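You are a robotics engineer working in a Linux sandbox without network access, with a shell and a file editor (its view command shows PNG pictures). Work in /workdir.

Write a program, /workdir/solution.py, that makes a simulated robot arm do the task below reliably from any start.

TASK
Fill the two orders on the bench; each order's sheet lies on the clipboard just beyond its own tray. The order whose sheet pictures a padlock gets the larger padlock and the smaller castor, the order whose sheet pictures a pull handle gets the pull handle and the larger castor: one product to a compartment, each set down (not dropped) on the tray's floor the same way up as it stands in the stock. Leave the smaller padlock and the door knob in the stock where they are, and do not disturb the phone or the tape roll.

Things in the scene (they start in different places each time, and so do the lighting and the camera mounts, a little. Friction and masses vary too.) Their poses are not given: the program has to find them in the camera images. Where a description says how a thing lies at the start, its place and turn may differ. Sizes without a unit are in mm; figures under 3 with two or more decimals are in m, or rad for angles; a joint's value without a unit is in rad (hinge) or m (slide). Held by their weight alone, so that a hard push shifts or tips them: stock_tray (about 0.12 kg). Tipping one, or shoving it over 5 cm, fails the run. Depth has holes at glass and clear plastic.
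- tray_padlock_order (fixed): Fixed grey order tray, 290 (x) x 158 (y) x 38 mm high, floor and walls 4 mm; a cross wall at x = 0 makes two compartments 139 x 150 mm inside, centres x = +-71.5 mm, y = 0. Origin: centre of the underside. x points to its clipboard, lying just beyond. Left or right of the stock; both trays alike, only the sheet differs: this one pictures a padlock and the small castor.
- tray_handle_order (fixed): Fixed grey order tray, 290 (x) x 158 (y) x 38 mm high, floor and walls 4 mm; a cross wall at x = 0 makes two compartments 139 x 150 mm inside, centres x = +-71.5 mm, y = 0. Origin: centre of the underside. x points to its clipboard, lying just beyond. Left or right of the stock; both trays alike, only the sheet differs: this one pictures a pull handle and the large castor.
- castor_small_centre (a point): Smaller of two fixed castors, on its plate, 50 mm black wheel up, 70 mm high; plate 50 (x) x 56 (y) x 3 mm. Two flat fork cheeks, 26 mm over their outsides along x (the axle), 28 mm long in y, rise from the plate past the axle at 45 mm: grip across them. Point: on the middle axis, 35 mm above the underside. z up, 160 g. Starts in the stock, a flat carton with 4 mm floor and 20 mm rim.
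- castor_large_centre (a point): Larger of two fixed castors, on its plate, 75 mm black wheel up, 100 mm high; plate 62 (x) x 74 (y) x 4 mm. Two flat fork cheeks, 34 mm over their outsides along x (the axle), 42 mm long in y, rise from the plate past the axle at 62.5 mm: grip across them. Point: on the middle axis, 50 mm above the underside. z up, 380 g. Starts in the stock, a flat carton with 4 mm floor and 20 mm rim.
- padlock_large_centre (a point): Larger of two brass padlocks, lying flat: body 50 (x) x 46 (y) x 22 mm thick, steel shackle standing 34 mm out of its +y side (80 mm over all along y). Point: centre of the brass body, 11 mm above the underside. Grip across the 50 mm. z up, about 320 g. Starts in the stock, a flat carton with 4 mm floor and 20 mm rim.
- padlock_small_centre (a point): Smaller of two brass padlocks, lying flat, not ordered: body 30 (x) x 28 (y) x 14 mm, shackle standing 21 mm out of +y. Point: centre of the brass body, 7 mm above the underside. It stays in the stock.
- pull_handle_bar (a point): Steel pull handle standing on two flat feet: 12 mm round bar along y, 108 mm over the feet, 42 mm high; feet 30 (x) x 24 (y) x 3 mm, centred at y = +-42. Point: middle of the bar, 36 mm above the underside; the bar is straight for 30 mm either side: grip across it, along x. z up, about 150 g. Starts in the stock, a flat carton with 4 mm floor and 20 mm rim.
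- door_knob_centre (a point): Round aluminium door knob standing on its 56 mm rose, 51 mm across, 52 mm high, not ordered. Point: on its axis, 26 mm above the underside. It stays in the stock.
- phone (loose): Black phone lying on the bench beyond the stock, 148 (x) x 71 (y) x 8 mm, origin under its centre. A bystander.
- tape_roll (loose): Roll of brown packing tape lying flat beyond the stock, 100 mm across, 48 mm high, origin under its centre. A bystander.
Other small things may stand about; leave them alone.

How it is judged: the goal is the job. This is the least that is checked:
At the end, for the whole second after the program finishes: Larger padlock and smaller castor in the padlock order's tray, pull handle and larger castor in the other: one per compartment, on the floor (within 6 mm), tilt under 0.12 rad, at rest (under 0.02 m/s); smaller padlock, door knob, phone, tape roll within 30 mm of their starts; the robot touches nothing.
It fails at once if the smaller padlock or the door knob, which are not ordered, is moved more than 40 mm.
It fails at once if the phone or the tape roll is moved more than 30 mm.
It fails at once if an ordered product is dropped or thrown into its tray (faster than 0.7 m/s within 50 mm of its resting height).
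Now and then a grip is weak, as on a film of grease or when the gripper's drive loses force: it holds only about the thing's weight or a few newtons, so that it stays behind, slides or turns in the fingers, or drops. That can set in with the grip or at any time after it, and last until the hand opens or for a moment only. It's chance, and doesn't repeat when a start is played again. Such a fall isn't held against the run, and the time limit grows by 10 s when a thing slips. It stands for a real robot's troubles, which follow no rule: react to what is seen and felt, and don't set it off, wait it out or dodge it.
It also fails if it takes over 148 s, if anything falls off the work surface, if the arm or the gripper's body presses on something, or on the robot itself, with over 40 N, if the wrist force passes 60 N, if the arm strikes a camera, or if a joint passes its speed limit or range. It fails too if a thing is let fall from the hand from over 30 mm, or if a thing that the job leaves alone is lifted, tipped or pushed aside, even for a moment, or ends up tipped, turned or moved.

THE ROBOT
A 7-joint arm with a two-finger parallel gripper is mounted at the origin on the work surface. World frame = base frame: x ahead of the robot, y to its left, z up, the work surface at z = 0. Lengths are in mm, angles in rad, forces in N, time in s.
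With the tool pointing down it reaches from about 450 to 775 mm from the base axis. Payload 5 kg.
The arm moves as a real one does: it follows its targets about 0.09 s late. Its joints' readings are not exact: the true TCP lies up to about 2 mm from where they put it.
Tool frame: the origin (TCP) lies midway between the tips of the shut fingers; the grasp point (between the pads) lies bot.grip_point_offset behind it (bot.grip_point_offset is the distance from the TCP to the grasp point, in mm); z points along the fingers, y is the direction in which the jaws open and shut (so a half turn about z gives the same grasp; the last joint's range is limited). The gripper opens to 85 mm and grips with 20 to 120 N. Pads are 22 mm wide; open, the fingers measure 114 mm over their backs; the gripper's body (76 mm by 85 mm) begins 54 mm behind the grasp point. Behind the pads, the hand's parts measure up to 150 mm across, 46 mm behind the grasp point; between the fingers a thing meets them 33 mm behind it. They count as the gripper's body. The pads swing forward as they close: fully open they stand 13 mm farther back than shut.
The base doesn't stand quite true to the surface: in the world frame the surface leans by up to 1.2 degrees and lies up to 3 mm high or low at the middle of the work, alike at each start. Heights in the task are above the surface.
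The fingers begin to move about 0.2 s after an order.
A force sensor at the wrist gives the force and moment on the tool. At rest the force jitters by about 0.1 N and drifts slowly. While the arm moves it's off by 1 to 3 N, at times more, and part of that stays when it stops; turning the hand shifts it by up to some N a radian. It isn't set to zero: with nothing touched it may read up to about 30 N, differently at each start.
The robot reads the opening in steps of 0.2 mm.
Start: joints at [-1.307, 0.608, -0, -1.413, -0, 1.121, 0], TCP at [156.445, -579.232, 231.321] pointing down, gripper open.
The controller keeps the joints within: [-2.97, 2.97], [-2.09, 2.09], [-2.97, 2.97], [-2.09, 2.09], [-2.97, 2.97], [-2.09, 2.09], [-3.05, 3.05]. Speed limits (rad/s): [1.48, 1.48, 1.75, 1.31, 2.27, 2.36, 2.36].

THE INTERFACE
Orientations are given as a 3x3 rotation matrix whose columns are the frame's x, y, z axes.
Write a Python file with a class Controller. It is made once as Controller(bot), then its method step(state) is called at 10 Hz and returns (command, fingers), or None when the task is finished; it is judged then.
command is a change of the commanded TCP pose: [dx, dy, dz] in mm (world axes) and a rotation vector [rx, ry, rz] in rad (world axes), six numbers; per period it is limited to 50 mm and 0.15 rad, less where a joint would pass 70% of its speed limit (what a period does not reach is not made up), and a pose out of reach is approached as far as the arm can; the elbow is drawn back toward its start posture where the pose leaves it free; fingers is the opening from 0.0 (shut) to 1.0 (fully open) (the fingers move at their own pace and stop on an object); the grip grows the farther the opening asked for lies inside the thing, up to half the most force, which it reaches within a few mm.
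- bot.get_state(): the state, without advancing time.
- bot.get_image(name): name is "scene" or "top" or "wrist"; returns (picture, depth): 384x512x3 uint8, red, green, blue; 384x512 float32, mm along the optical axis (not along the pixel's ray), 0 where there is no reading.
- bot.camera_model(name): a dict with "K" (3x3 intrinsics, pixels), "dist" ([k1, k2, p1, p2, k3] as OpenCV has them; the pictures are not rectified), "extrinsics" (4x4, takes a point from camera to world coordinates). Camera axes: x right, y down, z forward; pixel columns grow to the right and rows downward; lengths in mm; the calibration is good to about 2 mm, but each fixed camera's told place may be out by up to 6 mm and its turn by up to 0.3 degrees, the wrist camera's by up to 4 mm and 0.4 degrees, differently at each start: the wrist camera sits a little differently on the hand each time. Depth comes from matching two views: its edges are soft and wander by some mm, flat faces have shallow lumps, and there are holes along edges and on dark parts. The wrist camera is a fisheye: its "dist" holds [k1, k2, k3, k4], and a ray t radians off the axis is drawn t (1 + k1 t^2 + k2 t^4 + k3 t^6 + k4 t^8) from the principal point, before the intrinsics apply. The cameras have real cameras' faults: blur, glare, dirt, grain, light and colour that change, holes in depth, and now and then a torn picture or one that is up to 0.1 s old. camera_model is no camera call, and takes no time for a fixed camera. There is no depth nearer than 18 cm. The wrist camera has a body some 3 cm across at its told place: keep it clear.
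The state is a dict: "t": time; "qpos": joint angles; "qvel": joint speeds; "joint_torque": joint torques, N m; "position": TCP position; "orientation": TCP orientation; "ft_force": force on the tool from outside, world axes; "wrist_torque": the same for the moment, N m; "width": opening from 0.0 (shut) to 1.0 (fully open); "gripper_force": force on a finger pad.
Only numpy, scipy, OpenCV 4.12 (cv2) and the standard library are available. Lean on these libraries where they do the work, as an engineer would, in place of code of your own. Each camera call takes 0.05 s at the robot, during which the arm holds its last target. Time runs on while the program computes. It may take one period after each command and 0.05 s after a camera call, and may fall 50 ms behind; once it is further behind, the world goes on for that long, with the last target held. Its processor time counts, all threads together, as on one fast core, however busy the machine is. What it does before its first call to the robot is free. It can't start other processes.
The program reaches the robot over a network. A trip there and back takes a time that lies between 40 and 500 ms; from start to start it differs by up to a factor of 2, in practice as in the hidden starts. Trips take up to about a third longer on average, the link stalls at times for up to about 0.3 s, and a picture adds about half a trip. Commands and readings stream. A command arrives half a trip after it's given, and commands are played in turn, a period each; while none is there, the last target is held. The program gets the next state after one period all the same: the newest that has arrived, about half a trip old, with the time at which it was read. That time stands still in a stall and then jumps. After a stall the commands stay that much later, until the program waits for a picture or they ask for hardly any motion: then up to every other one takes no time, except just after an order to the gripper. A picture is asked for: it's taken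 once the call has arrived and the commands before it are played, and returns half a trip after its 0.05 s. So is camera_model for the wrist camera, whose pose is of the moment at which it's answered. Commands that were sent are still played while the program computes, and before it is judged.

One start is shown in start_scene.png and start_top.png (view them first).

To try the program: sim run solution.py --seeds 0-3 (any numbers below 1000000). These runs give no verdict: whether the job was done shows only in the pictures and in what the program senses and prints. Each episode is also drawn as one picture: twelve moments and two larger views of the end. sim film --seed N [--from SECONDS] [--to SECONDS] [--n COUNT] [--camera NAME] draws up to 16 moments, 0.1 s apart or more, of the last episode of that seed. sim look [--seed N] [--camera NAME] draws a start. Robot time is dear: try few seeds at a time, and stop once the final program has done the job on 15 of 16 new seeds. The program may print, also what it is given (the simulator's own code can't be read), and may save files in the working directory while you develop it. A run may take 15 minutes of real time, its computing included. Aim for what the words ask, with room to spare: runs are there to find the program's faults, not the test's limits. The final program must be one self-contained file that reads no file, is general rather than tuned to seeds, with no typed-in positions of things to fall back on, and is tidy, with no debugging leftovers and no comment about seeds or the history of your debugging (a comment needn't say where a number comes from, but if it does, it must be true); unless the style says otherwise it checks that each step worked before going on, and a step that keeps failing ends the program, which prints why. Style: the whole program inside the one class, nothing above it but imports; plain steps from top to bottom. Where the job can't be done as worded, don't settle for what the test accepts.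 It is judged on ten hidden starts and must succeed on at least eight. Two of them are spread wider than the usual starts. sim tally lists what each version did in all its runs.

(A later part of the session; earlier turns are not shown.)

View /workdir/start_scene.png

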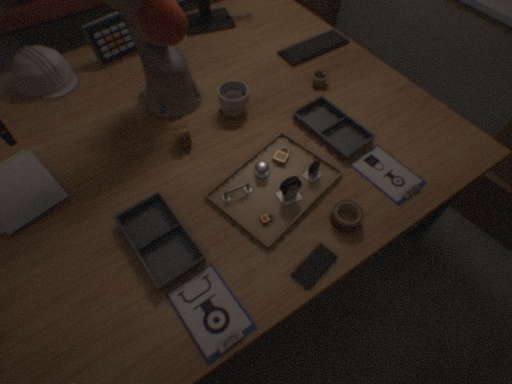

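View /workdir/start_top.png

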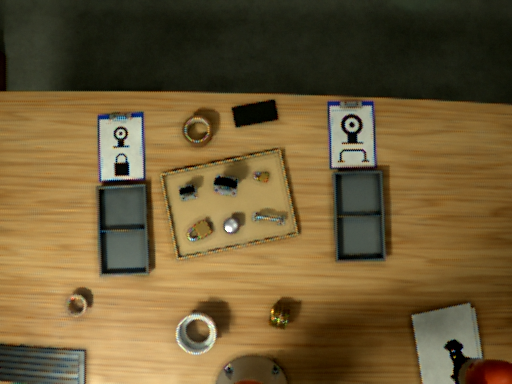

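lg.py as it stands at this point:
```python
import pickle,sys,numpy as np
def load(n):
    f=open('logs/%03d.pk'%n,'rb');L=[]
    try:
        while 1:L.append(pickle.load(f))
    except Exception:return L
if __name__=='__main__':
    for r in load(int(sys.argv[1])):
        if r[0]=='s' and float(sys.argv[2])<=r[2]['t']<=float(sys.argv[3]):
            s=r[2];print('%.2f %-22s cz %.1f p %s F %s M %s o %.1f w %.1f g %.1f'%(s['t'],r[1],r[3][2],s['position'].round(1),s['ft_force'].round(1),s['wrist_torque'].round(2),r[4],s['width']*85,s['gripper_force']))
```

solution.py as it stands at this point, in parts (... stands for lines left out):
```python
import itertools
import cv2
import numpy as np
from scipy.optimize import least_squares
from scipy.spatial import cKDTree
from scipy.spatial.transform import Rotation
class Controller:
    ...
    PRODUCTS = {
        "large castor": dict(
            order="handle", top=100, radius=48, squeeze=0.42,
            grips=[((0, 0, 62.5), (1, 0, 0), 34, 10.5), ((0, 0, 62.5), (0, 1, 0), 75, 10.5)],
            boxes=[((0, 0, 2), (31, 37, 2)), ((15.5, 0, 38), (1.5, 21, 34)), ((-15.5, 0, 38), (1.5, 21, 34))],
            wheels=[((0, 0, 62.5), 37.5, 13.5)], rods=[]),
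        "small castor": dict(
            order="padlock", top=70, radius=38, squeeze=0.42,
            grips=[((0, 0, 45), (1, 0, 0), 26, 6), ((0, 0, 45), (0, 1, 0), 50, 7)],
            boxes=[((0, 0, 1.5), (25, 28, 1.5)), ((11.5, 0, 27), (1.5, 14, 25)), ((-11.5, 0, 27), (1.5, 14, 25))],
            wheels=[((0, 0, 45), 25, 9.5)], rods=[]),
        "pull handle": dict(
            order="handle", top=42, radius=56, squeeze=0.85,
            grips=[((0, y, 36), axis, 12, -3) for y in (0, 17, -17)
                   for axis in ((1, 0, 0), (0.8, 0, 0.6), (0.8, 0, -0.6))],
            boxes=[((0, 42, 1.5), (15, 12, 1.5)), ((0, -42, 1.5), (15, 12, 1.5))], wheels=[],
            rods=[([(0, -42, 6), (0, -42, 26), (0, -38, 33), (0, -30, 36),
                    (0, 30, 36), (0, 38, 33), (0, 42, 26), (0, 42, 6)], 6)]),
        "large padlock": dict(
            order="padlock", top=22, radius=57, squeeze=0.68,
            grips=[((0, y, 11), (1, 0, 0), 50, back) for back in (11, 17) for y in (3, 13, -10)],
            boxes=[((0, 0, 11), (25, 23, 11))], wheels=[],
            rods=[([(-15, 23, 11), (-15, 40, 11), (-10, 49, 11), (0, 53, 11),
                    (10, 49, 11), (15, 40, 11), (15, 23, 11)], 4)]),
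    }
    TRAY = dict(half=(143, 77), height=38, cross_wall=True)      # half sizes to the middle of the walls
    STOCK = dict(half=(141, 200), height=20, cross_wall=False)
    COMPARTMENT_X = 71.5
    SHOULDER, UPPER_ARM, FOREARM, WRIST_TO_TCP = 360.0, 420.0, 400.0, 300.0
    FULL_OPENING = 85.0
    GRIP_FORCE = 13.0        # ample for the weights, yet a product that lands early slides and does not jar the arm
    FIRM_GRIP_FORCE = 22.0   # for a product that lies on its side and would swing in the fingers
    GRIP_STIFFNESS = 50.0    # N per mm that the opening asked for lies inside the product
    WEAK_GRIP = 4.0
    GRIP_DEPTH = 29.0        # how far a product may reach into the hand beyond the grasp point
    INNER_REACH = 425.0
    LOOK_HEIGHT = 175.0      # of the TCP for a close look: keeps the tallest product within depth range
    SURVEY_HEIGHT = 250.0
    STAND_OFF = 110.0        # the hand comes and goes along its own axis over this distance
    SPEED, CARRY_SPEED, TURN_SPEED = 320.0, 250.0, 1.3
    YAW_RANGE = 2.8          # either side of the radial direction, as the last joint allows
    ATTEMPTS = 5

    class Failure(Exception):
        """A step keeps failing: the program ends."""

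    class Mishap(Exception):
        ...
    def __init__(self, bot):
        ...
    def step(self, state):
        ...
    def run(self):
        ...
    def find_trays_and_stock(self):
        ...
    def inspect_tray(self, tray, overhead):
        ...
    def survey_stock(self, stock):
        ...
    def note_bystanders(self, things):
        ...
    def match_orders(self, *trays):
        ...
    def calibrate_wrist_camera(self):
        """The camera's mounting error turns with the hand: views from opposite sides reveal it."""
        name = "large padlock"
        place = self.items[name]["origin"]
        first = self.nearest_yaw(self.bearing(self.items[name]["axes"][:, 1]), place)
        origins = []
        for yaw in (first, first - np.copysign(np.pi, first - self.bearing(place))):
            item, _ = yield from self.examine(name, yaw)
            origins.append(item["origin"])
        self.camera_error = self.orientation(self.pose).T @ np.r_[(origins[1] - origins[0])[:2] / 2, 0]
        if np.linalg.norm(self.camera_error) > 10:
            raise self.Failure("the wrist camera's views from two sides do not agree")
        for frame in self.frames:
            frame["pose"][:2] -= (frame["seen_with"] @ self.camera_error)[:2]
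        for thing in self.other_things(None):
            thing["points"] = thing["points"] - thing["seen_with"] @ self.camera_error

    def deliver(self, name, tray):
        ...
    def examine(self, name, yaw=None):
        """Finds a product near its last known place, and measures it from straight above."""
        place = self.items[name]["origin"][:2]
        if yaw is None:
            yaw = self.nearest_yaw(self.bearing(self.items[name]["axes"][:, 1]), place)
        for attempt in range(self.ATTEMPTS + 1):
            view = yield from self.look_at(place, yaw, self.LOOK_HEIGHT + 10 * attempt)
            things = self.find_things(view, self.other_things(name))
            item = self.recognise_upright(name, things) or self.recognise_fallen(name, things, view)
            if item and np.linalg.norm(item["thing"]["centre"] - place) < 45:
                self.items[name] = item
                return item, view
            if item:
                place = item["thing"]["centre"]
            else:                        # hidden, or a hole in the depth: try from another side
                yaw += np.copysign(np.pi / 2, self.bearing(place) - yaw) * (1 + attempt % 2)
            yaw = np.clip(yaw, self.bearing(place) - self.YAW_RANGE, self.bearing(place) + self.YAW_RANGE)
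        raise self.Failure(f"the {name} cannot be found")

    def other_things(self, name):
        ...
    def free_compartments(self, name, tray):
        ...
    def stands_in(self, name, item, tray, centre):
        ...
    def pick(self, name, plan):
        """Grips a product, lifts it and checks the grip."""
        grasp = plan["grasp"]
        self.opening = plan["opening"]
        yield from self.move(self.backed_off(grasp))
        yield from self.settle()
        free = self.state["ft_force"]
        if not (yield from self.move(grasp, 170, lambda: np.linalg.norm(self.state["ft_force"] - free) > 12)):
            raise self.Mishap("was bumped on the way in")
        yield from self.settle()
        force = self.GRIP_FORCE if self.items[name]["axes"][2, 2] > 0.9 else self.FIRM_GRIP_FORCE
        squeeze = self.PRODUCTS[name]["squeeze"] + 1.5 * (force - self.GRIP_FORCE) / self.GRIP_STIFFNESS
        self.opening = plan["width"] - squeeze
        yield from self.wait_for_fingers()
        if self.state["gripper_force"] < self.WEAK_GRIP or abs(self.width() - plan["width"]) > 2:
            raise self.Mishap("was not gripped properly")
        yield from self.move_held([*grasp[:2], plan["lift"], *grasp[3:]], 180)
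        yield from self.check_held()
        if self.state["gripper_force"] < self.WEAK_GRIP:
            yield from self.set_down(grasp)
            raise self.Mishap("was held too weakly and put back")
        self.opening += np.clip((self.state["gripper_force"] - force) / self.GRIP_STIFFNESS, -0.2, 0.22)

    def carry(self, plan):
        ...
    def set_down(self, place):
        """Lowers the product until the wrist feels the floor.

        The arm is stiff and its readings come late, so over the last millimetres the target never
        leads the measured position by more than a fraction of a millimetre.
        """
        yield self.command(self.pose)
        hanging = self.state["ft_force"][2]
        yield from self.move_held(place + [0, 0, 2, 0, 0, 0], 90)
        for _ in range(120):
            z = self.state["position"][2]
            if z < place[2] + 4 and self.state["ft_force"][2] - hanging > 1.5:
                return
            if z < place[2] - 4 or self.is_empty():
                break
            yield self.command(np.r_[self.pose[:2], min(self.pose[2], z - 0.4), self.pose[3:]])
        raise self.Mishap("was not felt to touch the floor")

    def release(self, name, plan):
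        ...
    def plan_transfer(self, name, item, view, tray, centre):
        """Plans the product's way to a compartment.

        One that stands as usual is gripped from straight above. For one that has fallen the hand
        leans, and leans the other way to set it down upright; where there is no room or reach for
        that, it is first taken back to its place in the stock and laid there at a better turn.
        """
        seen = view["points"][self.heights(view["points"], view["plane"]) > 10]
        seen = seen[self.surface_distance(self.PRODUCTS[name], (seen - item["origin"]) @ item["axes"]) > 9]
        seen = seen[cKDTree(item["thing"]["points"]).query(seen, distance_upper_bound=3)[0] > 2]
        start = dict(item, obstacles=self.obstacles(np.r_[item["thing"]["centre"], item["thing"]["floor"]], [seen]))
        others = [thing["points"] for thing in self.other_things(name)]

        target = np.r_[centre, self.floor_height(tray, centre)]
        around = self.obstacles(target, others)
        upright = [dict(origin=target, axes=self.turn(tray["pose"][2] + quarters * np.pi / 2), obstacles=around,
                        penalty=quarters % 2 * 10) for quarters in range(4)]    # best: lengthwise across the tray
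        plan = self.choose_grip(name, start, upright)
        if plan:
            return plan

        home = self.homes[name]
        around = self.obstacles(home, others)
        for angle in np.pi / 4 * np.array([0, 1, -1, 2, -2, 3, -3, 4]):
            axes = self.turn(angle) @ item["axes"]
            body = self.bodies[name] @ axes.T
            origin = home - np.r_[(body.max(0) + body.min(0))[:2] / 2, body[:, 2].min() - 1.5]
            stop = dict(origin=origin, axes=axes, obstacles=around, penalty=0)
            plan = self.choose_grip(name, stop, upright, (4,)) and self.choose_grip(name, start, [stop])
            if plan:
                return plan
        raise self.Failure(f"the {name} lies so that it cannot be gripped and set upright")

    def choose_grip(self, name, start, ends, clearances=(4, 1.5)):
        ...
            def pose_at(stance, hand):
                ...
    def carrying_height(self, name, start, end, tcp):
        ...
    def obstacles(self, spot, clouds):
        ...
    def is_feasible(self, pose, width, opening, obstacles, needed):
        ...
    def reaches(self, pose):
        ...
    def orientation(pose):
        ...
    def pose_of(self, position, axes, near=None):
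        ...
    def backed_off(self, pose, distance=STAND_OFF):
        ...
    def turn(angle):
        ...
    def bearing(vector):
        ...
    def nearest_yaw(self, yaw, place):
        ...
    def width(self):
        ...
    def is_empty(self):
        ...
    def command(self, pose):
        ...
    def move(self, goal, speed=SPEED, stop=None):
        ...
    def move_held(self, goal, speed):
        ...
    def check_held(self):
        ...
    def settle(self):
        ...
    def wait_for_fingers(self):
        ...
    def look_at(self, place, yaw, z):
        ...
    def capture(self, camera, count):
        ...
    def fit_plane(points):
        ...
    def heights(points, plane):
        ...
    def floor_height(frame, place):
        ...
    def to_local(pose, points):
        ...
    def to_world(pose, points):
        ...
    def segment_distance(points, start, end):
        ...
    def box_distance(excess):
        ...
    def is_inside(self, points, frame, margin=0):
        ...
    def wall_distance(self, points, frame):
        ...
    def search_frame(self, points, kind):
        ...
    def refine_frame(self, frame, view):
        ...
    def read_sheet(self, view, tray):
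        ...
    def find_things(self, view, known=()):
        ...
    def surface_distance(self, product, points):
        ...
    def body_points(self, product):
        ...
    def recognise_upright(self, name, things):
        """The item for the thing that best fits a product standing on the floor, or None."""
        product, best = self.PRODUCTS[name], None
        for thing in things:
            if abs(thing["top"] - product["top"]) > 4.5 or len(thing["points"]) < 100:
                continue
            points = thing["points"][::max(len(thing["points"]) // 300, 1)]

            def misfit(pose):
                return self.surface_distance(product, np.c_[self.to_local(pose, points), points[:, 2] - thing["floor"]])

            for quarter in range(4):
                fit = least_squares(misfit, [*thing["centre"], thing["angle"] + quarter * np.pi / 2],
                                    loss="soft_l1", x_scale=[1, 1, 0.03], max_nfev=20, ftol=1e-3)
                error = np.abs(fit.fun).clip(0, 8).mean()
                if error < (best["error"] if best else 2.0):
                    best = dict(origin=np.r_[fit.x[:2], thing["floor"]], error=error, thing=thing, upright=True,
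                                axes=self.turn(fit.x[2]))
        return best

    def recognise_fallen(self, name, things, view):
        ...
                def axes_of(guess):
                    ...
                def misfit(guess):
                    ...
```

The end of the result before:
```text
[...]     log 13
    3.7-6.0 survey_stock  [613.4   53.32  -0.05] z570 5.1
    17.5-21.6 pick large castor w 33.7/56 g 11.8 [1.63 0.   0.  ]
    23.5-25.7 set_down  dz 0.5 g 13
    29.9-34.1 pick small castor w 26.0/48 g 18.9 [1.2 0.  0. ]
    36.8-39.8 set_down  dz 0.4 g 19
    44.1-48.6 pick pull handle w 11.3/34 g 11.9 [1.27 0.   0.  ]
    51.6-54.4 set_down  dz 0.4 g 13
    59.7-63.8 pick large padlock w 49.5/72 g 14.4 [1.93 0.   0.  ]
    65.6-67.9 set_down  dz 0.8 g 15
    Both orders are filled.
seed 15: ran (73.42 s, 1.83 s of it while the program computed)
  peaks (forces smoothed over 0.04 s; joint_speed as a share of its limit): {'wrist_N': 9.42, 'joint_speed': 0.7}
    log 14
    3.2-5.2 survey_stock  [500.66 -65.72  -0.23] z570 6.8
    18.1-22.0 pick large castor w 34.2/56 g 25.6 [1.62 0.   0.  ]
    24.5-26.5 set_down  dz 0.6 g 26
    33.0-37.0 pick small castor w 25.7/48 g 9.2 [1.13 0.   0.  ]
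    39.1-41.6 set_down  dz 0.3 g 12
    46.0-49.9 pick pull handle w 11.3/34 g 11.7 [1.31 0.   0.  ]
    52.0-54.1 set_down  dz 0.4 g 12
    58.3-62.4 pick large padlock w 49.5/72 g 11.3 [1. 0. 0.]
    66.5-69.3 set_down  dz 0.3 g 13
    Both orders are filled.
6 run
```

```bash
cd /workdir; python3 lg.py 10 19.8 22.3 | cut -c1-6,28-200; python3 - <<'E'
import cv2,numpy as np
I=[cv2.imread(f'pics/film_13_{s}.png') for s in range(10,16)]
I=[cv2.resize(i[675:,600:],None,fx=.85,fy=.85) for i in I]
cv2.imwrite('m.png',np.vstack([np.hstack(I[:3]),np.hstack(I[3:])]))
E
grep drawn out1.txt | head -1
```

View /workdir/m.png

```text
19.81   cz 59.4 p [446.6 175.5  59.7] F [ 2.4 13.7  7.7] M [-0.11  0.28 -0.46] o 33.6 w 55.9 g 0.0
19.91   cz 59.4 p [446.8 175.5  59.4] F [ 2.4 13.7  8. ] M [-0.11  0.28 -0.45] o 33.6 w 55.9 g 0.0
19.99   cz 59.4 p [446.8 175.5  59.4] F [ 2.5 13.7  8. ] M [-0.1   0.28 -0.45] o 33.6 w 55.9 g 0.0
20.10   cz 59.4 p [446.8 175.5  59.4] F [ 2.5 13.5  7.9] M [-0.11  0.29 -0.46] o 33.6 w 55.9 g 0.0
20.21   cz 59.4 p [446.8 175.5  59.5] F [ 2.5 13.8  8. ] M [-0.1   0.28 -0.45] o 33.6 w 42.8 g 0.0
20.31   cz 59.4 p [446.9 175.6  59.6] F [ 1.2 13.2 19.4] M [-0.23  0.75 -0.38] o 33.6 w 34.4 g 33.1
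20.41   cz 62.0 p [446.9 175.6  59.7] F [ 1.5 12.9 19.2] M [-0.28  0.71 -0.38] o 33.6 w 34.4 g 33.4
20.49   cz 69.7 p [446.9 175.6  59.7] F [ 1.4 12.9 19.3] M [-0.28  0.71 -0.37] o 33.6 w 34.4 g 33.4
20.61   cz 82.6 p [446.7 175.5  60.2] F [ 2.4 13.7  3. ] M [-0.09  0.31 -0.46] o 33.6 w 34.2 g 32.5
20.71   cz 98.0 p [446.5 175.4  63.8] F [ 2.8 13.5  2.2] M [-0.11  0.3  -0.45] o 33.6 w 34.2 g 32.6
20.81   cz 113.4 p [446.5 175.5  72.3] F [ 2.7 13.4  2. ] M [-0.1   0.3  -0.46] o 33.6 w 34.2 g 32.6
20.91   cz 128.8 p [446.6 175.5  85.4] F [ 2.4 13.7  2.5] M [-0.1   0.29 -0.45] o 33.6 w 34.2 g 32.6
21.00   cz 141.7 p [446.7 175.5  99.3] F [ 2.7 13.7  3.6] M [-0.11  0.29 -0.45] o 33.6 w 34.2 g 32.6
21.10   cz 149.4 p [446.7 175.6 114.7] F [ 2.5 13.7  4. ] M [-0.1   0.3  -0.45] o 33.6 w 34.2 g 32.6
21.21   cz 151.9 p [446.8 175.5 130.7] F [ 2.7 13.2  3.9] M [-0.1   0.29 -0.45] o 33.6 w 34.2 g 32.6
21.31   cz 151.9 p [446.8 175.5 142.4] F [ 2.7 13.7  4.5] M [-0.11  0.28 -0.46] o 33.6 w 34.2 g 32.6
21.41   cz 151.9 p [446.8 175.5 149.2] F [ 2.4 13.9  4.5] M [-0.11  0.28 -0.46] o 33.6 w 34.2 g 32.6
21.50   cz 151.9 p [446.7 175.5 151.5] F [ 2.8 13.7  3.8] M [-0.12  0.28 -0.45] o 33.8 w 34.2 g 32.6
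21.61   cz 151.9 p [446.7 175.5 151.8] F [ 2.5 13.6  3.3] M [-0.11  0.3  -0.45] o 33.8 w 34.2 g 32.6
21.70   cz 151.9 p [446.8 174.7 151.8] F [ 2.5 14.8  2.9] M [-0.02  0.3  -0.45] o 33.8 w 34.2 g 32.6
21.81   cz 151.9 p [447.8 168.8 151.8] F [ 2.4 15.5  2.8] M [ 0.03  0.31 -0.46] o 33.8 w 34.2 g 32.6
21.91   cz 151.9 p [450.2 155.4 151.8] F [ 2.4 15.   3.6] M [ 0.04  0.31 -0.47] o 33.8 w 34.2 g 32.6
22.01   cz 151.9 p [453.8 135.2 151.8] F [ 2.8 14.2  3. ] M [-0.03  0.3  -0.46] o 33.8 w 34.2 g 32.6
22.11   cz 151.9 p [457.9 111.7 151.9] F [ 2.5 13.6  3.8] M [-0.11  0.28 -0.47] o 33.8 w 34.2 g 32.6
22.20   cz 151.9 p [461.6  89.8 151.8] F [ 2.9 13.7  3.2] M [-0.11  0.29 -0.46] o 33.8 w 34.2 g 32.6
22.30   cz 151.9 p [465.7  65.9 151.8] F [ 2.7 13.4  4.4] M [-0.11  0.29 -0.46] o 33.8 w 34.2 g 32.6
seed 10 drawn, picture: /workdir/pics/film_18_10.png
[ WARN:0@0.005] global loadsave.cpp:275 findDecoder imread_('pics/film_13_10.png'): can't open/read file: check file path/integrity
[ WARN:0@0.005] global loadsave.cpp:275 findDecoder imread_('pics/film_13_11.png'): can't open/read file: check file path/integrity
[ WARN:0@0.005] global loadsave.cpp:275 findDecoder imread_('pics/film_13_12.png'): can't open/read file: check file path/integrity
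[ WARN:0@0.005] global loadsave.cpp:275 findDecoder imread_('pics/film_13_13.png'): can't open/read file: check file path/integrity
[ WARN:0@0.005] global loadsave.cpp:275 findDecoder imread_('pics/film_13_14.png'): can't open/read file: check file path/integrity
[ WARN:0@0.005] global loadsave.cpp:275 findDecoder imread_('pics/film_13_15.png'): can't open/read file: check file path/integrity
Traceback (most recent call last):
  File "<stdin>", line 3, in <module>
TypeError: 'NoneType' object is not subscriptable
```

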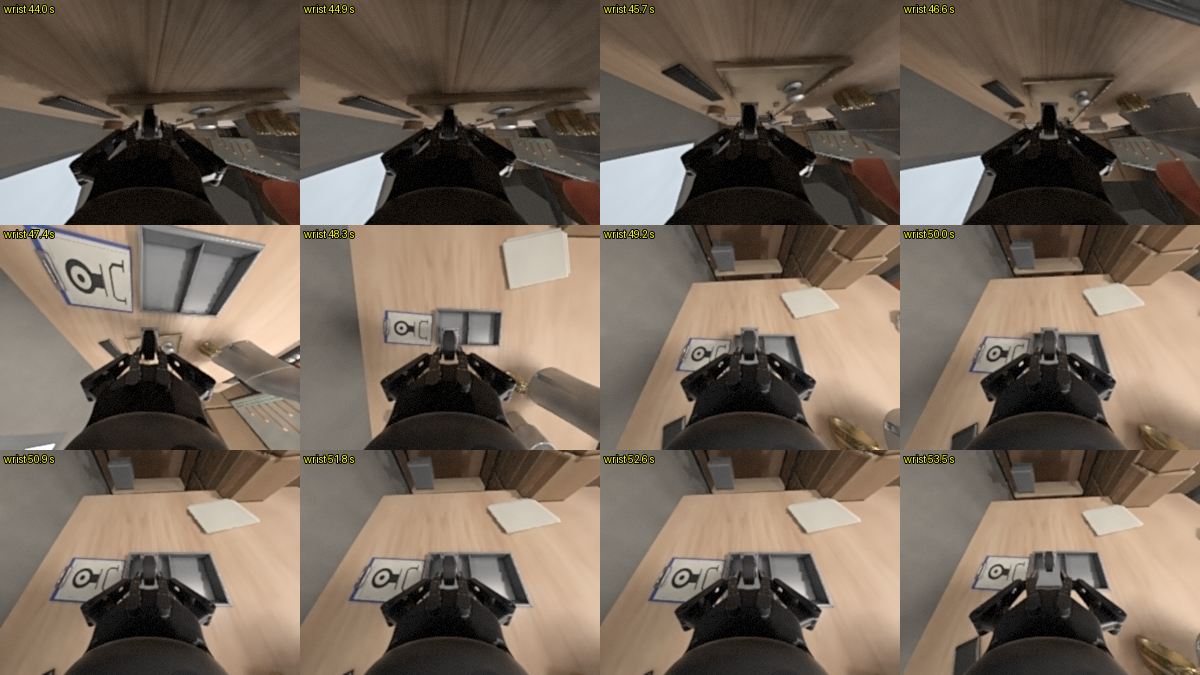

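```bash
cd /workdir; python3 - <<'E'
s=open('solution.py').read()
def rep(a,b):
    global s
    assert s.count(a)==1,a
    s=s.replace(a,b)
rep('''self.opening += np.clip((self.state["gripper_force"] - force) / self.GRIP_STIFFNESS, -0.2, 0.22)''','''self.opening -= max(force - self.state["gripper_force"], 0) / self.GRIP_STIFFNESS''')
rep("for back in (11, 17)","for back in (12.5, 17)")
rep('''            if z < place[2] + 4 and self.state["ft_force"][2] - hanging > 1.5:
''','''            if self.state["ft_force"][2] - hanging > (1.5 if z < place[2] + 2.5 else 8):
''')
rep('''        first = self.nearest_yaw(self.bearing(self.items[name]["axes"][:, 1]), place)
        origins = []
        for yaw in (first, first - np.copysign(np.pi, first - self.bearing(place))):
            item, _ = yield from self.examine(name, yaw)
            origins.append(item["origin"])
        self.camera_error = self.orientation(self.pose).T @ np.r_[(origins[1] - origins[0])[:2] / 2, 0]
        if np.linalg.norm(self.camera_error) > 10:
            raise self.Failure("the wrist camera's views from two sides do not agree")
''','''        side = np.copysign(np.pi / 2, self.pose[3] - self.bearing(place))
        for _ in range(self.ATTEMPTS):
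            first, first_view = yield from self.examine(name, self.bearing(place) + side)
            second, second_view = yield from self.examine(name, self.bearing(place) - side)
            turned = (second_view["hand_axes"] - first_view["hand_axes"])[:2, :2]
            error = np.linalg.lstsq(turned, (second["origin"] - first["origin"])[:2], rcond=None)[0]
            if np.linalg.norm(error) < 9:
                break
            side = -side
        else:
            raise self.Failure("the wrist camera's views from two sides do not agree")
        self.camera_error = np.r_[error, 0]
''')
a=s.index('        target = np.r_[centre, self.floor');b=s.index('        plan = self.choose_grip(name, start, upright)')
s=s[:a]+'''        # Best is the middle of the compartment, lengthwise across the tray; off the middle helps the reach.
        around = self.obstacles(np.r_[centre, self.floor_height(tray, centre)], others)
        upright = []
        for shift, quarters in ((0, 0), (0, 2), (22, 0), (22, 2), (-22, 0), (-22, 2), (0, 1), (0, 3)):
            spot = self.to_world([*centre, tray["pose"][2]], (shift, 0))
            stretch = abs(np.hypot(*spot) - np.clip(np.hypot(*spot), 450, 750))
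            upright.append(dict(origin=np.r_[spot, self.floor_height(tray, spot)], obstacles=around,
                                axes=self.turn(tray["pose"][2] + quarters * np.pi / 2),
                                penalty=10 * (quarters % 2) + 0.01 * abs(shift) + 0.05 * stretch))
'''+s[b:]
rep('''            if item:
                place = item["thing"]["centre"]
            else:                        # hidden, or a hole in the depth: try from another side
                yaw += np.copysign(np.pi / 2, self.bearing(place) - yaw) * (1 + attempt % 2)
''','''            if item:
                place, aside = item["thing"]["centre"], 0
            else:                        # hidden, or a hole in the depth: try from another side
                yaw += np.copysign(np.pi / 2, self.bearing(place) - yaw) * (1 + attempt % 2)
                aside = 25 * self.turn(2.0 * attempt)[:2, 0]
''')
rep('''        place = self.items[name]["origin"][:2]
        if yaw''','''        place, aside = self.items[name]["origin"][:2], 0
        if yaw''')
rep("self.look_at(place, yaw, self.LOOK_HEIGHT + 10 * attempt)","self.look_at(place + aside, yaw, self.LOOK_HEIGHT + 10 * attempt)")
rep("YAW_RANGE = 2.8 ","YAW_RANGE = 2.7 ")
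rep('''            if abs(thing["top"] - product["top"]) > 4.5 or len(thing["points"]) < 100:
''','''            if not -missing < thing["top"] - product["top"] < 4.5 or len(thing["points"]) < 100:
''')
rep('''        product, best = self.PRODUCTS[name], None
''','''        product, best = self.PRODUCTS[name], None
        missing = 11 if product["wheels"] else 4.5               # a black wheel's top may give no depth
''')
open('solution.py','w').write(s)
E
cat > st.py <<'E'
import numpy as np,sys
from lg import load
from solution import Controller as C
np.set_printoptions(precision=2,suppress=True)
class Bot:
    grip_point_offset=18.7
    def get_image(s,n): s.i+=1;return s.r[4][s.i-1]
    def camera_model(s,n): return s.r[5]
for n in map(int,sys.argv[1:]):
    I=[r for r in load(n) if r[0]=='i'];b=Bot();c=C(b);b.i=0;b.r=I[0];sc=[]
    sf=c.search_frame
    def f(p,k):
        r=sf(p,k);sc.append(r[1]);return r
    c.search_frame=f;r,l,s,ov=c.find_trays_and_stock();o=''
    for q,fr in zip([x for x in I if x[2].startswith(('inspect','survey'))],(r,s,l)):
        b.i=0;b.r=q;v=c.capture('wrist',2);P=v['points'];v['points']=P[np.linalg.norm(P[:,:2]-q[5]['extrinsics'][:2,3],axis=1)<300];v['plane']=c.fit_plane(v['points']);v['hand_axes']=0
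        p0=fr['pose'].copy();ok=c.refine_frame(fr,v);o+=' |%s %.0f'%(ok,np.linalg.norm((fr['pose']-p0)[:2]))
        if fr is s:
            T=[t for t in c.find_things(v) if c.is_inside(t['centre'],s)];o+=' n%d'%len(T)
            for k in c.PRODUCTS:
                i=c.recognise_upright(k,T);o+=' (%.1f %+.1f %d)'%(i['error'],i['thing']['top']-c.PRODUCTS[k]['top'],len(i['thing']['points']))
        else:o+=' %.2f %.2f'%(c.read_sheet(v,fr),c.read_sheet(ov,fr))
    print(n,np.array(sc),o)
E
python3 st.py 0 1 3 4 5 8 9 10 11 12 13 14; grep -h examine out1.txt | awk '{print $3,$4,$(NF-2),$NF}' | sort -k3 -n | tail -4
python3 - <<'E'
import cv2,numpy as np
I=[cv2.imread(f'pics/film_18_{s}.png') for s in range(10,16)]
I=[cv2.resize(i[675:,600:],None,fx=.85,fy=.85) for i in I]
cv2.imwrite('m.png',np.vstack([np.hstack(I[:3]),np.hstack(I[3:])]))
E
```

View /workdir/m.png

```bash
cd /workdir; sed -n 1,345p solution.py
```

```text
0 [0.4  0.37 0.23]  |True 10 0.48 0.48 |True 7 n6 (0.9 -0.0 971) (0.9 +0.2 402) (1.1 +0.7 338) (0.7 +1.3 694) |True 19 -0.35 -0.39
1 [0.39 0.39 0.22]  |True 8 -0.31 -0.34 |True 15 n6 (1.2 -0.6 1039) (1.0 -0.1 380) (1.0 +0.1 315) (0.7 +1.0 811) |True 12 0.54 0.56
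3 [0.41 0.39 0.23]  |True 7 -0.32 -0.37 |True 6 n6 (1.1 -0.5 916) (0.8 -0.0 436) (1.0 +0.4 313) (0.7 +1.1 702) |True 8 0.45 0.43
4 [0.43 0.37 0.24]  |True 10 0.51 0.40 |True 9 n6 (0.9 +0.1 927) (0.8 +0.0 465) (1.0 +0.8 347) (0.7 +1.4 721) |True 3 -0.37 -0.25
5 [0.39 0.38 0.26]  |True 3 0.53 0.47 |True 2 n6 (1.0 -0.6 1043) (1.0 -0.4 351) (1.0 +0.5 350) (0.7 +1.2 723) |True 3 -0.36 -0.33
8 [0.42 0.39 0.24]  |True 11 -0.31 -0.40 |True 5 n6 (1.0 -0.6 866) (0.8 -0.1 433) (0.8 +0.3 302) (0.6 +1.2 802) |True 2 0.40 0.55
9 [0.39 0.36 0.21]  |True 14 -0.36 -0.20 |True 5 n6 (1.1 -0.5 906) (0.8 -0.1 411) (1.2 +0.4 325) (0.7 +1.3 753) |True 10 0.47 0.54
10 [0.41 0.38 0.26]  |True 5 -0.33 -0.32 |True 3 n6 (1.0 -0.3 875) (0.8 -0.0 428) (1.1 +0.5 331) (0.7 +1.3 681) |True 8 0.45 0.60
11 [0.39 0.36 0.25]  |True 8 0.48 0.71 |True 10 n6 (1.0 -1.2 930) (0.9 -0.5 473) (1.2 -0.1 306) (0.7 +1.1 816) |True 9 -0.36 -0.40
12 [0.42 0.37 0.24]  |True 4 0.52 0.44 |True 2 n6 (1.0 -0.7 1049) (0.8 +0.0 409) (1.1 +0.5 342) (0.7 +1.2 744) |True 7 -0.36 -0.29
13 [0.37 0.37 0.25]  |True 2 0.57 0.64 |True 5 n6 (1.0 -0.2 1008) (0.8 +0.1 436) (0.9 +0.4 314) (0.8 +1.2 722) |True 7 -0.34 -0.38
14 [0.42 0.39 0.26]  |True 5 -0.33 -0.39 |True 3 n6 (1.3 -0.6 1028) (0.8 -0.0 424) (1.2 +0.4 353) (0.7 +1.3 734) |True 9 0.55 0.51
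large castor 0.93 99.9
large castor 0.99 99.7
large castor 1.25 99.1
large castor 1.33 99.4
```

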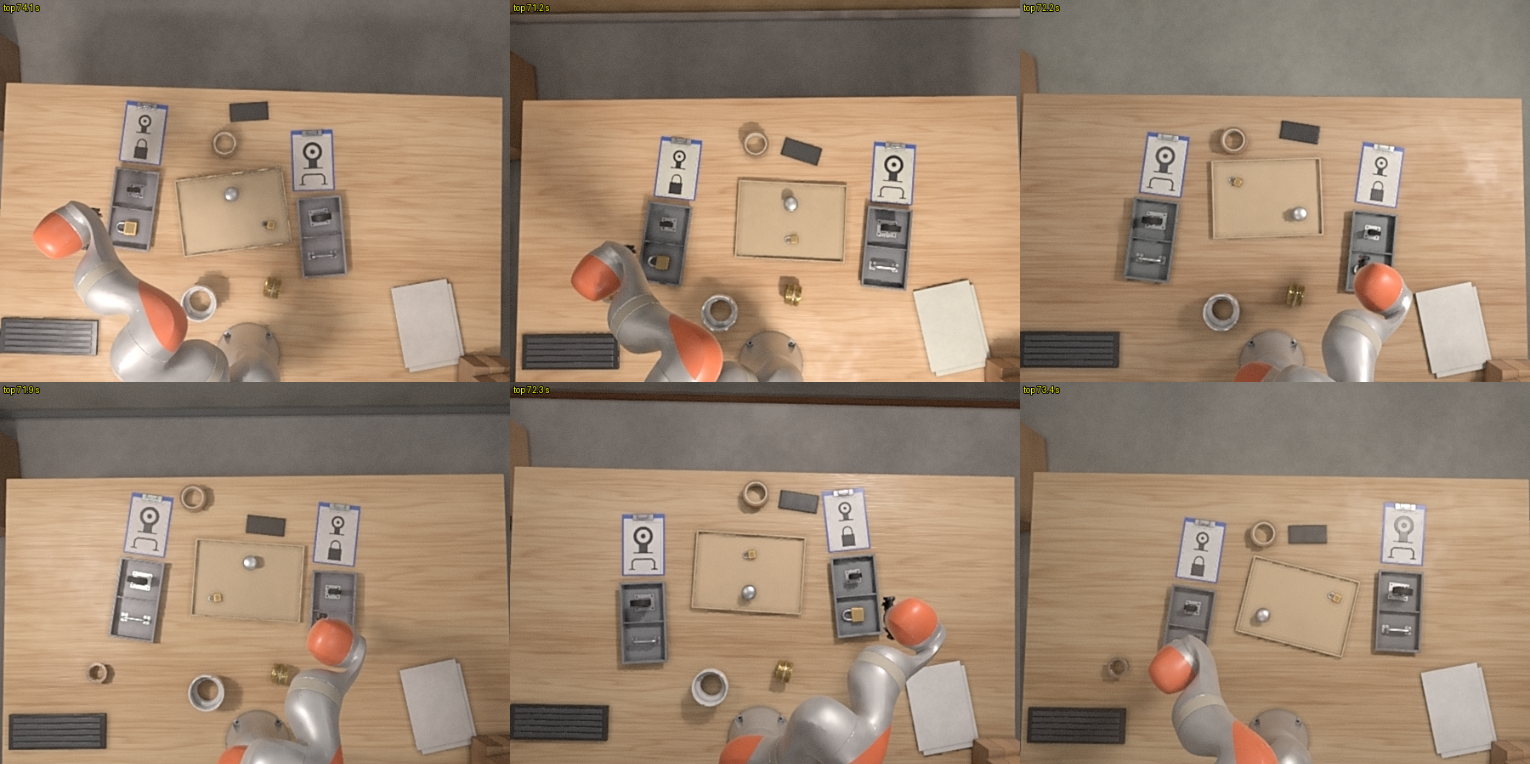

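```text
import itertools

import cv2
import numpy as np
from scipy.optimize import least_squares
from scipy.spatial import cKDTree
from scipy.spatial.transform import Rotation


class Controller:
    """Fills the two orders. run() is the job from top to bottom; each yield is one control period.

    pose:  of the hand, [x, y, z, yaw, lean about x, lean about y]; with no lean it points down.
    frame: a tray or the stock carton, with its place [x, y, yaw], its size and its floor plane.
    thing: a group of depth points that stand above the floor.
    item:  a thing recognised as a product, with the origin (middle of its underside) and axes.
    """

    # Tall products come first, so that the others can be carried low. In a product's own frame:
    # boxes are (centre, half sizes), wheels (centre, radius, half width), rods (corners, radius).
    # grips are (centre, jaw axis, width, distance from the centre back to the grasp point), the best
    # first. squeeze is how far inside the width the fingers are sent, for about GRIP_FORCE.
    PRODUCTS = {
        "large castor": dict(
            order="handle", top=100, radius=48, squeeze=0.42,
            grips=[((0, 0, 62.5), (1, 0, 0), 34, 10.5), ((0, 0, 62.5), (0, 1, 0), 75, 10.5)],
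            boxes=[((0, 0, 2), (31, 37, 2)), ((15.5, 0, 38), (1.5, 21, 34)), ((-15.5, 0, 38), (1.5, 21, 34))],
            wheels=[((0, 0, 62.5), 37.5, 13.5)], rods=[]),
        "small castor": dict(
            order="padlock", top=70, radius=38, squeeze=0.42,
            grips=[((0, 0, 45), (1, 0, 0), 26, 6), ((0, 0, 45), (0, 1, 0), 50, 7)],
            boxes=[((0, 0, 1.5), (25, 28, 1.5)), ((11.5, 0, 27), (1.5, 14, 25)), ((-11.5, 0, 27), (1.5, 14, 25))],
            wheels=[((0, 0, 45), 25, 9.5)], rods=[]),
        "pull handle": dict(
            order="handle", top=42, radius=56, squeeze=0.85,
            grips=[((0, y, 36), axis, 12, -3) for y in (0, 17, -17)
                   for axis in ((1, 0, 0), (0.8, 0, 0.6), (0.8, 0, -0.6))],
            boxes=[((0, 42, 1.5), (15, 12, 1.5)), ((0, -42, 1.5), (15, 12, 1.5))], wheels=[],
            rods=[([(0, -42, 6), (0, -42, 26), (0, -38, 33), (0, -30, 36),
                    (0, 30, 36), (0, 38, 33), (0, 42, 26), (0, 42, 6)], 6)]),
        "large padlock": dict(
            order="padlock", top=22, radius=57, squeeze=0.68,
            grips=[((0, y, 11), (1, 0, 0), 50, back) for back in (12.5, 17) for y in (3, 13, -10)],
            boxes=[((0, 0, 11), (25, 23, 11))], wheels=[],
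            rods=[([(-15, 23, 11), (-15, 40, 11), (-10, 49, 11), (0, 53, 11),
                    (10, 49, 11), (15, 40, 11), (15, 23, 11)], 4)]),
    }
    TRAY = dict(half=(143, 77), height=38, cross_wall=True)      # half sizes to the middle of the walls
    STOCK = dict(half=(141, 200), height=20, cross_wall=False)
    COMPARTMENT_X = 71.5
    SHOULDER, UPPER_ARM, FOREARM, WRIST_TO_TCP = 360.0, 420.0, 400.0, 300.0
    FULL_OPENING = 85.0
    GRIP_FORCE = 13.0        # ample for the weights, yet a product that lands early slides and does not jar the arm
    FIRM_GRIP_FORCE = 22.0   # for a product that lies on its side and would swing in the fingers
    GRIP_STIFFNESS = 50.0    # N per mm that the opening asked for lies inside the product
    WEAK_GRIP = 4.0
    GRIP_DEPTH = 29.0        # how far a product may reach into the hand beyond the grasp point
    INNER_REACH = 425.0
    LOOK_HEIGHT = 175.0      # of the TCP for a close look: keeps the tallest product within depth range
    SURVEY_HEIGHT = 250.0
    STAND_OFF = 110.0        # the hand comes and goes along its own axis over this distance
    SPEED, CARRY_SPEED, TURN_SPEED = 320.0, 250.0, 1.3
    YAW_RANGE = 2.7          # either side of the radial direction, as the last joint allows
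    ATTEMPTS = 5

    class Failure(Exception):
        """A step keeps failing: the program ends."""

    class Mishap(Exception):
        """This attempt at moving a product went wrong: look again and retry."""

    def __init__(self, bot):
        self.bot = bot
        self.state = None
        self.pose = None                 # as commanded
        self.opening = self.FULL_OPENING
        self.rays = {}                   # per camera, one for each pixel
        self.camera_offset = None        # of the wrist camera in the tool frame, as told
        self.camera_error = np.zeros(3)  # how far its readings are off, in the tool frame
        self.frames = []
        self.items = {}                  # the ordered products as last seen
        self.homes = {}                  # where they stood in the stock
        self.bodies = {name: self.body_points(product) for name, product in self.PRODUCTS.items()}
        self.bystanders = []
        self.mishaps = 0
        self.script = self.run()

    def step(self, state):
        self.state = state
        return next(self.script, None)

    # ------------------------------------------------------------------ the job

    def run(self):
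        self.pose = self.pose_of(self.state["position"], self.state["orientation"])
        self.camera_offset = self.state["orientation"].T @ (
            self.bot.camera_model("wrist")["extrinsics"][:3, 3] - self.state["position"])
        try:
            right, left, stock, overhead = self.find_trays_and_stock()
            yield from self.inspect_tray(right, overhead)
            yield from self.survey_stock(stock)
            yield from self.inspect_tray(left, overhead)
            trays = self.match_orders(right, left)
            yield from self.calibrate_wrist_camera()
            for name, product in self.PRODUCTS.items():
                yield from self.deliver(name, trays[product["order"]])
            if self.mishaps and self.state["t"] < 135:      # a falling product may have upset a castor
                for name in ("small castor", "large castor"):
                    yield from self.deliver(name, trays[self.PRODUCTS[name]["order"]])
            print("Both orders are filled.")
        except self.Failure as why:
            print(f"Stopped: {why}.")
            yield from self.move([*self.pose[:2], max(self.pose[2], self.LOOK_HEIGHT), *self.pose[3:]])

    def find_trays_and_stock(self):
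        """Rough places of the two trays and the stock carton, from the overhead camera."""
        for _ in range(self.ATTEMPTS):
            view = self.capture("top", 3)
            points = view["points"]
            points = points[(np.hypot(points[:, 0], points[:, 1]) < 1000) & (points[:, 0] > 0)]
            points = np.c_[points[:, :2], self.heights(points, self.fit_plane(points[np.abs(points[:, 2]) < 40]))]
            self.frames, scores = [], []
            for kind in (self.TRAY, self.TRAY, self.STOCK):
                frame, score = self.search_frame(points, kind)
                points = points[self.wall_distance(points, frame) > 14]
                self.frames.append(frame)
                scores.append(score)
            right, left = sorted(self.frames[:2], key=lambda tray: tray["pose"][1])
            stock = self.frames[2]
            if min(scores) > 0.1 and right["pose"][1] < stock["pose"][1] < left["pose"][1]:
                return right, left, stock, view
        raise self.Failure("the overhead camera does not show two trays with the stock between them")

    def inspect_tray(self, tray, overhead):
        """Measures a tray and its floor from close by, and reads its sheet."""
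        x, y, yaw = tray["pose"]
        yaw = self.nearest_yaw(yaw + np.pi / 2, (x, y))
        for attempt in range(self.ATTEMPTS):
            view = yield from self.look_at((x, y), yaw, self.LOOK_HEIGHT + 20 * attempt)
            if self.refine_frame(tray, view):
                tray["padlock_score"] = self.read_sheet(view, tray) + self.read_sheet(overhead, tray)
                self.note_bystanders(self.find_things(view))
                return
        raise self.Failure("a tray could not be measured")

    def survey_stock(self, stock):
        """Finds the ordered products, and notes everything else that stands about."""
        x, y, yaw = stock["pose"]
        for attempt in range(self.ATTEMPTS):
            view = yield from self.look_at((x - 15, y + 20 * attempt), yaw, self.SURVEY_HEIGHT)
            if not self.refine_frame(stock, view):
                continue
            things = self.find_things(view)
            stocked = [thing for thing in things if self.is_inside(thing["centre"], stock)]
            items = {name: self.recognise_upright(name, stocked) for name in self.PRODUCTS}
            if all(items.values()):
                self.items = items
                self.homes = {name: item["origin"] for name, item in items.items()}
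                self.bystanders += [thing for thing in stocked
                                    if all(thing is not item["thing"] for item in items.values())]
                self.note_bystanders(things)
                return
        raise self.Failure("not all ordered products were found in the stock")

    def note_bystanders(self, things):
        self.bystanders += [thing for thing in things
                            if not any(self.is_inside(thing["centre"], frame) for frame in self.frames)]

    def match_orders(self, *trays):
        handle, padlock = sorted(trays, key=lambda tray: tray["padlock_score"])
        if padlock["padlock_score"] - handle["padlock_score"] < 0.15:
            raise self.Failure("the two order sheets cannot be told apart")
        return {"handle": handle, "padlock": padlock}

    def calibrate_wrist_camera(self):
        """The camera's mounting error turns with the hand: views from opposite sides reveal it."""
        name = "large padlock"
        place = self.items[name]["origin"]
        side = np.copysign(np.pi / 2, self.pose[3] - self.bearing(place))
        for _ in range(self.ATTEMPTS):
            first, first_view = yield from self.examine(name, self.bearing(place) + side)
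            second, second_view = yield from self.examine(name, self.bearing(place) - side)
            turned = (second_view["hand_axes"] - first_view["hand_axes"])[:2, :2]
            error = np.linalg.lstsq(turned, (second["origin"] - first["origin"])[:2], rcond=None)[0]
            if np.linalg.norm(error) < 9:
                break
            side = -side
        else:
            raise self.Failure("the wrist camera's views from two sides do not agree")
        self.camera_error = np.r_[error, 0]
        for frame in self.frames:
            frame["pose"][:2] -= (frame["seen_with"] @ self.camera_error)[:2]
        for thing in self.other_things(None):
            thing["points"] = thing["points"] - thing["seen_with"] @ self.camera_error

    def deliver(self, name, tray):
        """Moves a product to a free compartment of its tray, until it is seen standing there."""
        yaw = None
        for attempt in range(self.ATTEMPTS + 1):
            item, view = yield from self.examine(name, yaw)
            free = self.free_compartments(name, tray)
            if any(self.stands_in(name, item, tray, centre) for centre in free):
                return
            if attempt == self.ATTEMPTS or not free:
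                break
            plan = self.plan_transfer(name, item, view, tray, free[0])
            try:
                yield from self.pick(name, plan)
                yield from self.carry(plan)
                yield from self.set_down(plan["place"])
                expected = plan["place"][:2]
            except self.Mishap as why:
                print(f"The {name} {why.args[0]}: looking for it again.")
                self.mishaps += 1
                expected = why.args[1:] or self.state["position"][:2]
            yield from self.release(name, plan)
            self.items[name] = dict(item, origin=np.r_[expected, 0])
            yaw = self.nearest_yaw(self.pose[3], expected)
        raise self.Failure(f"the {name} could not be brought to its tray")

    def examine(self, name, yaw=None):
        """Finds a product near its last known place, and measures it from straight above."""
        place, aside = self.items[name]["origin"][:2], 0
        if yaw is None:
            yaw = self.nearest_yaw(self.bearing(self.items[name]["axes"][:, 1]), place)
        for attempt in range(self.ATTEMPTS + 1):
            view = yield from self.look_at(place + aside, yaw, self.LOOK_HEIGHT + 10 * attempt)
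            things = self.find_things(view, self.other_things(name))
            item = self.recognise_upright(name, things) or self.recognise_fallen(name, things, view)
            if item and np.linalg.norm(item["thing"]["centre"] - place) < 45:
                self.items[name] = item
                return item, view
            if item:
                place, aside = item["thing"]["centre"], 0
            else:                        # hidden, or a hole in the depth: try from another side
                yaw += np.copysign(np.pi / 2, self.bearing(place) - yaw) * (1 + attempt % 2)
                aside = 25 * self.turn(2.0 * attempt)[:2, 0]
            yaw = np.clip(yaw, self.bearing(place) - self.YAW_RANGE, self.bearing(place) + self.YAW_RANGE)
        raise self.Failure(f"the {name} cannot be found")

    def other_things(self, name):
        return self.bystanders + [item["thing"] for other, item in self.items.items() if other != name]

    def free_compartments(self, name, tray):
        """Centres of a tray's compartments that hold no other product, the far one first."""
        taken = [item["thing"]["centre"] for other, item in self.items.items() if other != name]
        centres = [self.to_world(tray["pose"], (side * self.COMPARTMENT_X, 0)) for side in (1, -1)]
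        return [centre for centre in centres if all(np.linalg.norm(centre - place) > 72 for place in taken)]

    def stands_in(self, name, item, tray, centre):
        """Whether an item stands upright on the tray's floor, wholly within one compartment."""
        body = self.bodies[name] @ item["axes"].T + item["origin"]
        inside = np.abs(self.to_local([*centre, tray["pose"][2]], body)) < (72, 77)
        on_floor = abs(item["origin"][2] - self.floor_height(tray, centre)) < 4
        return item["upright"] and on_floor and inside.all()

    def pick(self, name, plan):
        """Grips a product, lifts it and checks the grip."""
        grasp = plan["grasp"]
        self.opening = plan["opening"]
        yield from self.move(self.backed_off(grasp))
        yield from self.settle()
        free = self.state["ft_force"]
        if not (yield from self.move(grasp, 170, lambda: np.linalg.norm(self.state["ft_force"] - free) > 12)):
            raise self.Mishap("was bumped on the way in")
        yield from self.settle()
        force = self.GRIP_FORCE if self.items[name]["axes"][2, 2] > 0.9 else self.FIRM_GRIP_FORCE
        squeeze = self.PRODUCTS[name]["squeeze"] + 1.5 * (force - self.GRIP_FORCE) / self.GRIP_STIFFNESS
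        self.opening = plan["width"] - squeeze
        yield from self.wait_for_fingers()
        if self.state["gripper_force"] < self.WEAK_GRIP or abs(self.width() - plan["width"]) > 2:
            raise self.Mishap("was not gripped properly")
        yield from self.move_held([*grasp[:2], plan["lift"], *grasp[3:]], 180)
        yield from self.check_held()
        if self.state["gripper_force"] < self.WEAK_GRIP:
            yield from self.set_down(grasp)
            raise self.Mishap("was held too weakly and put back")
        self.opening -= max(force - self.state["gripper_force"], 0) / self.GRIP_STIFFNESS

    def carry(self, plan):
        yield from self.move_held([*plan["place"][:2], plan["lift"], *plan["place"][3:]], self.CARRY_SPEED)
        yield from self.check_held()

    def set_down(self, place):
        """Lowers the product until the wrist feels the floor.

        The arm is stiff and its readings come late, so over the last millimetres the target never
        leads the measured position by more than a fraction of a millimetre.
        """
        yield self.command(self.pose)
        hanging = self.state["ft_force"][2]
        yield from self.move_held(place + [0, 0, 2, 0, 0, 0], 90)
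        for _ in range(120):
            z = self.state["position"][2]
            if self.state["ft_force"][2] - hanging > (1.5 if z < place[2] + 2.5 else 8):
                return
            if z < place[2] - 4 or self.is_empty():
                break
            yield self.command(np.r_[self.pose[:2], min(self.pose[2], z - 0.4), self.pose[3:]])
        raise self.Mishap("was not felt to touch the floor")

    def release(self, name, plan):
        self.opening = plan["opening"]
        yield from self.wait_for_fingers()
        if abs(self.width() - self.opening) > 3:
            raise self.Failure(f"the fingers do not let go of the {name}")
        yield from self.move(self.backed_off(self.pose, np.clip(150 - self.pose[2], 0, self.STAND_OFF)), 250)

    # ------------------------------------------------------------------ planning

    def plan_transfer(self, name, item, view, tray, centre):
        """Plans the product's way to a compartment.

        One that stands as usual is gripped from straight above. For one that has fallen the hand
        leans, and leans the other way to set it down upright; where there is no room or reach for
        that, it is first taken back to its place in the stock and laid there at a better turn.
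        """
        seen = view["points"][self.heights(view["points"], view["plane"]) > 10]
        seen = seen[self.surface_distance(self.PRODUCTS[name], (seen - item["origin"]) @ item["axes"]) > 9]
        seen = seen[cKDTree(item["thing"]["points"]).query(seen, distance_upper_bound=3)[0] > 2]
        start = dict(item, obstacles=self.obstacles(np.r_[item["thing"]["centre"], item["thing"]["floor"]], [seen]))
        others = [thing["points"] for thing in self.other_things(name)]

        # Best is the middle of the compartment, lengthwise across the tray; off the middle helps the reach.
        around = self.obstacles(np.r_[centre, self.floor_height(tray, centre)], others)
        upright = []
        for shift, quarters in ((0, 0), (0, 2), (22, 0), (22, 2), (-22, 0), (-22, 2), (0, 1), (0, 3)):
            spot = self.to_world([*centre, tray["pose"][2]], (shift, 0))
            stretch = abs(np.hypot(*spot) - np.clip(np.hypot(*spot), 450, 750))
            upright.append(dict(origin=np.r_[spot, self.floor_height(tray, spot)], obstacles=around,
                                axes=self.turn(tray["pose"][2] + quarters * np.pi / 2),
                                penalty=10 * (quarters % 2) + 0.01 * abs(shift) + 0.05 * stretch))
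        plan = self.choose_grip(name, start, upright)
        if plan:
            return plan

        home = self.homes[name]
        around = self.obstacles(home, others)
        for angle in np.pi / 4 * np.array([0, 1, -1, 2, -2, 3, -3, 4]):
            axes = self.turn(angle) @ item["axes"]
            body = self.bodies[name] @ axes.T
            origin = home - np.r_[(body.max(0) + body.min(0))[:2] / 2, body[:, 2].min() - 1.5]
            stop = dict(origin=origin, axes=axes, obstacles=around, penalty=0)
            plan = self.choose_grip(name, stop, upright, (4,)) and self.choose_grip(name, start, [stop])
            if plan:
```

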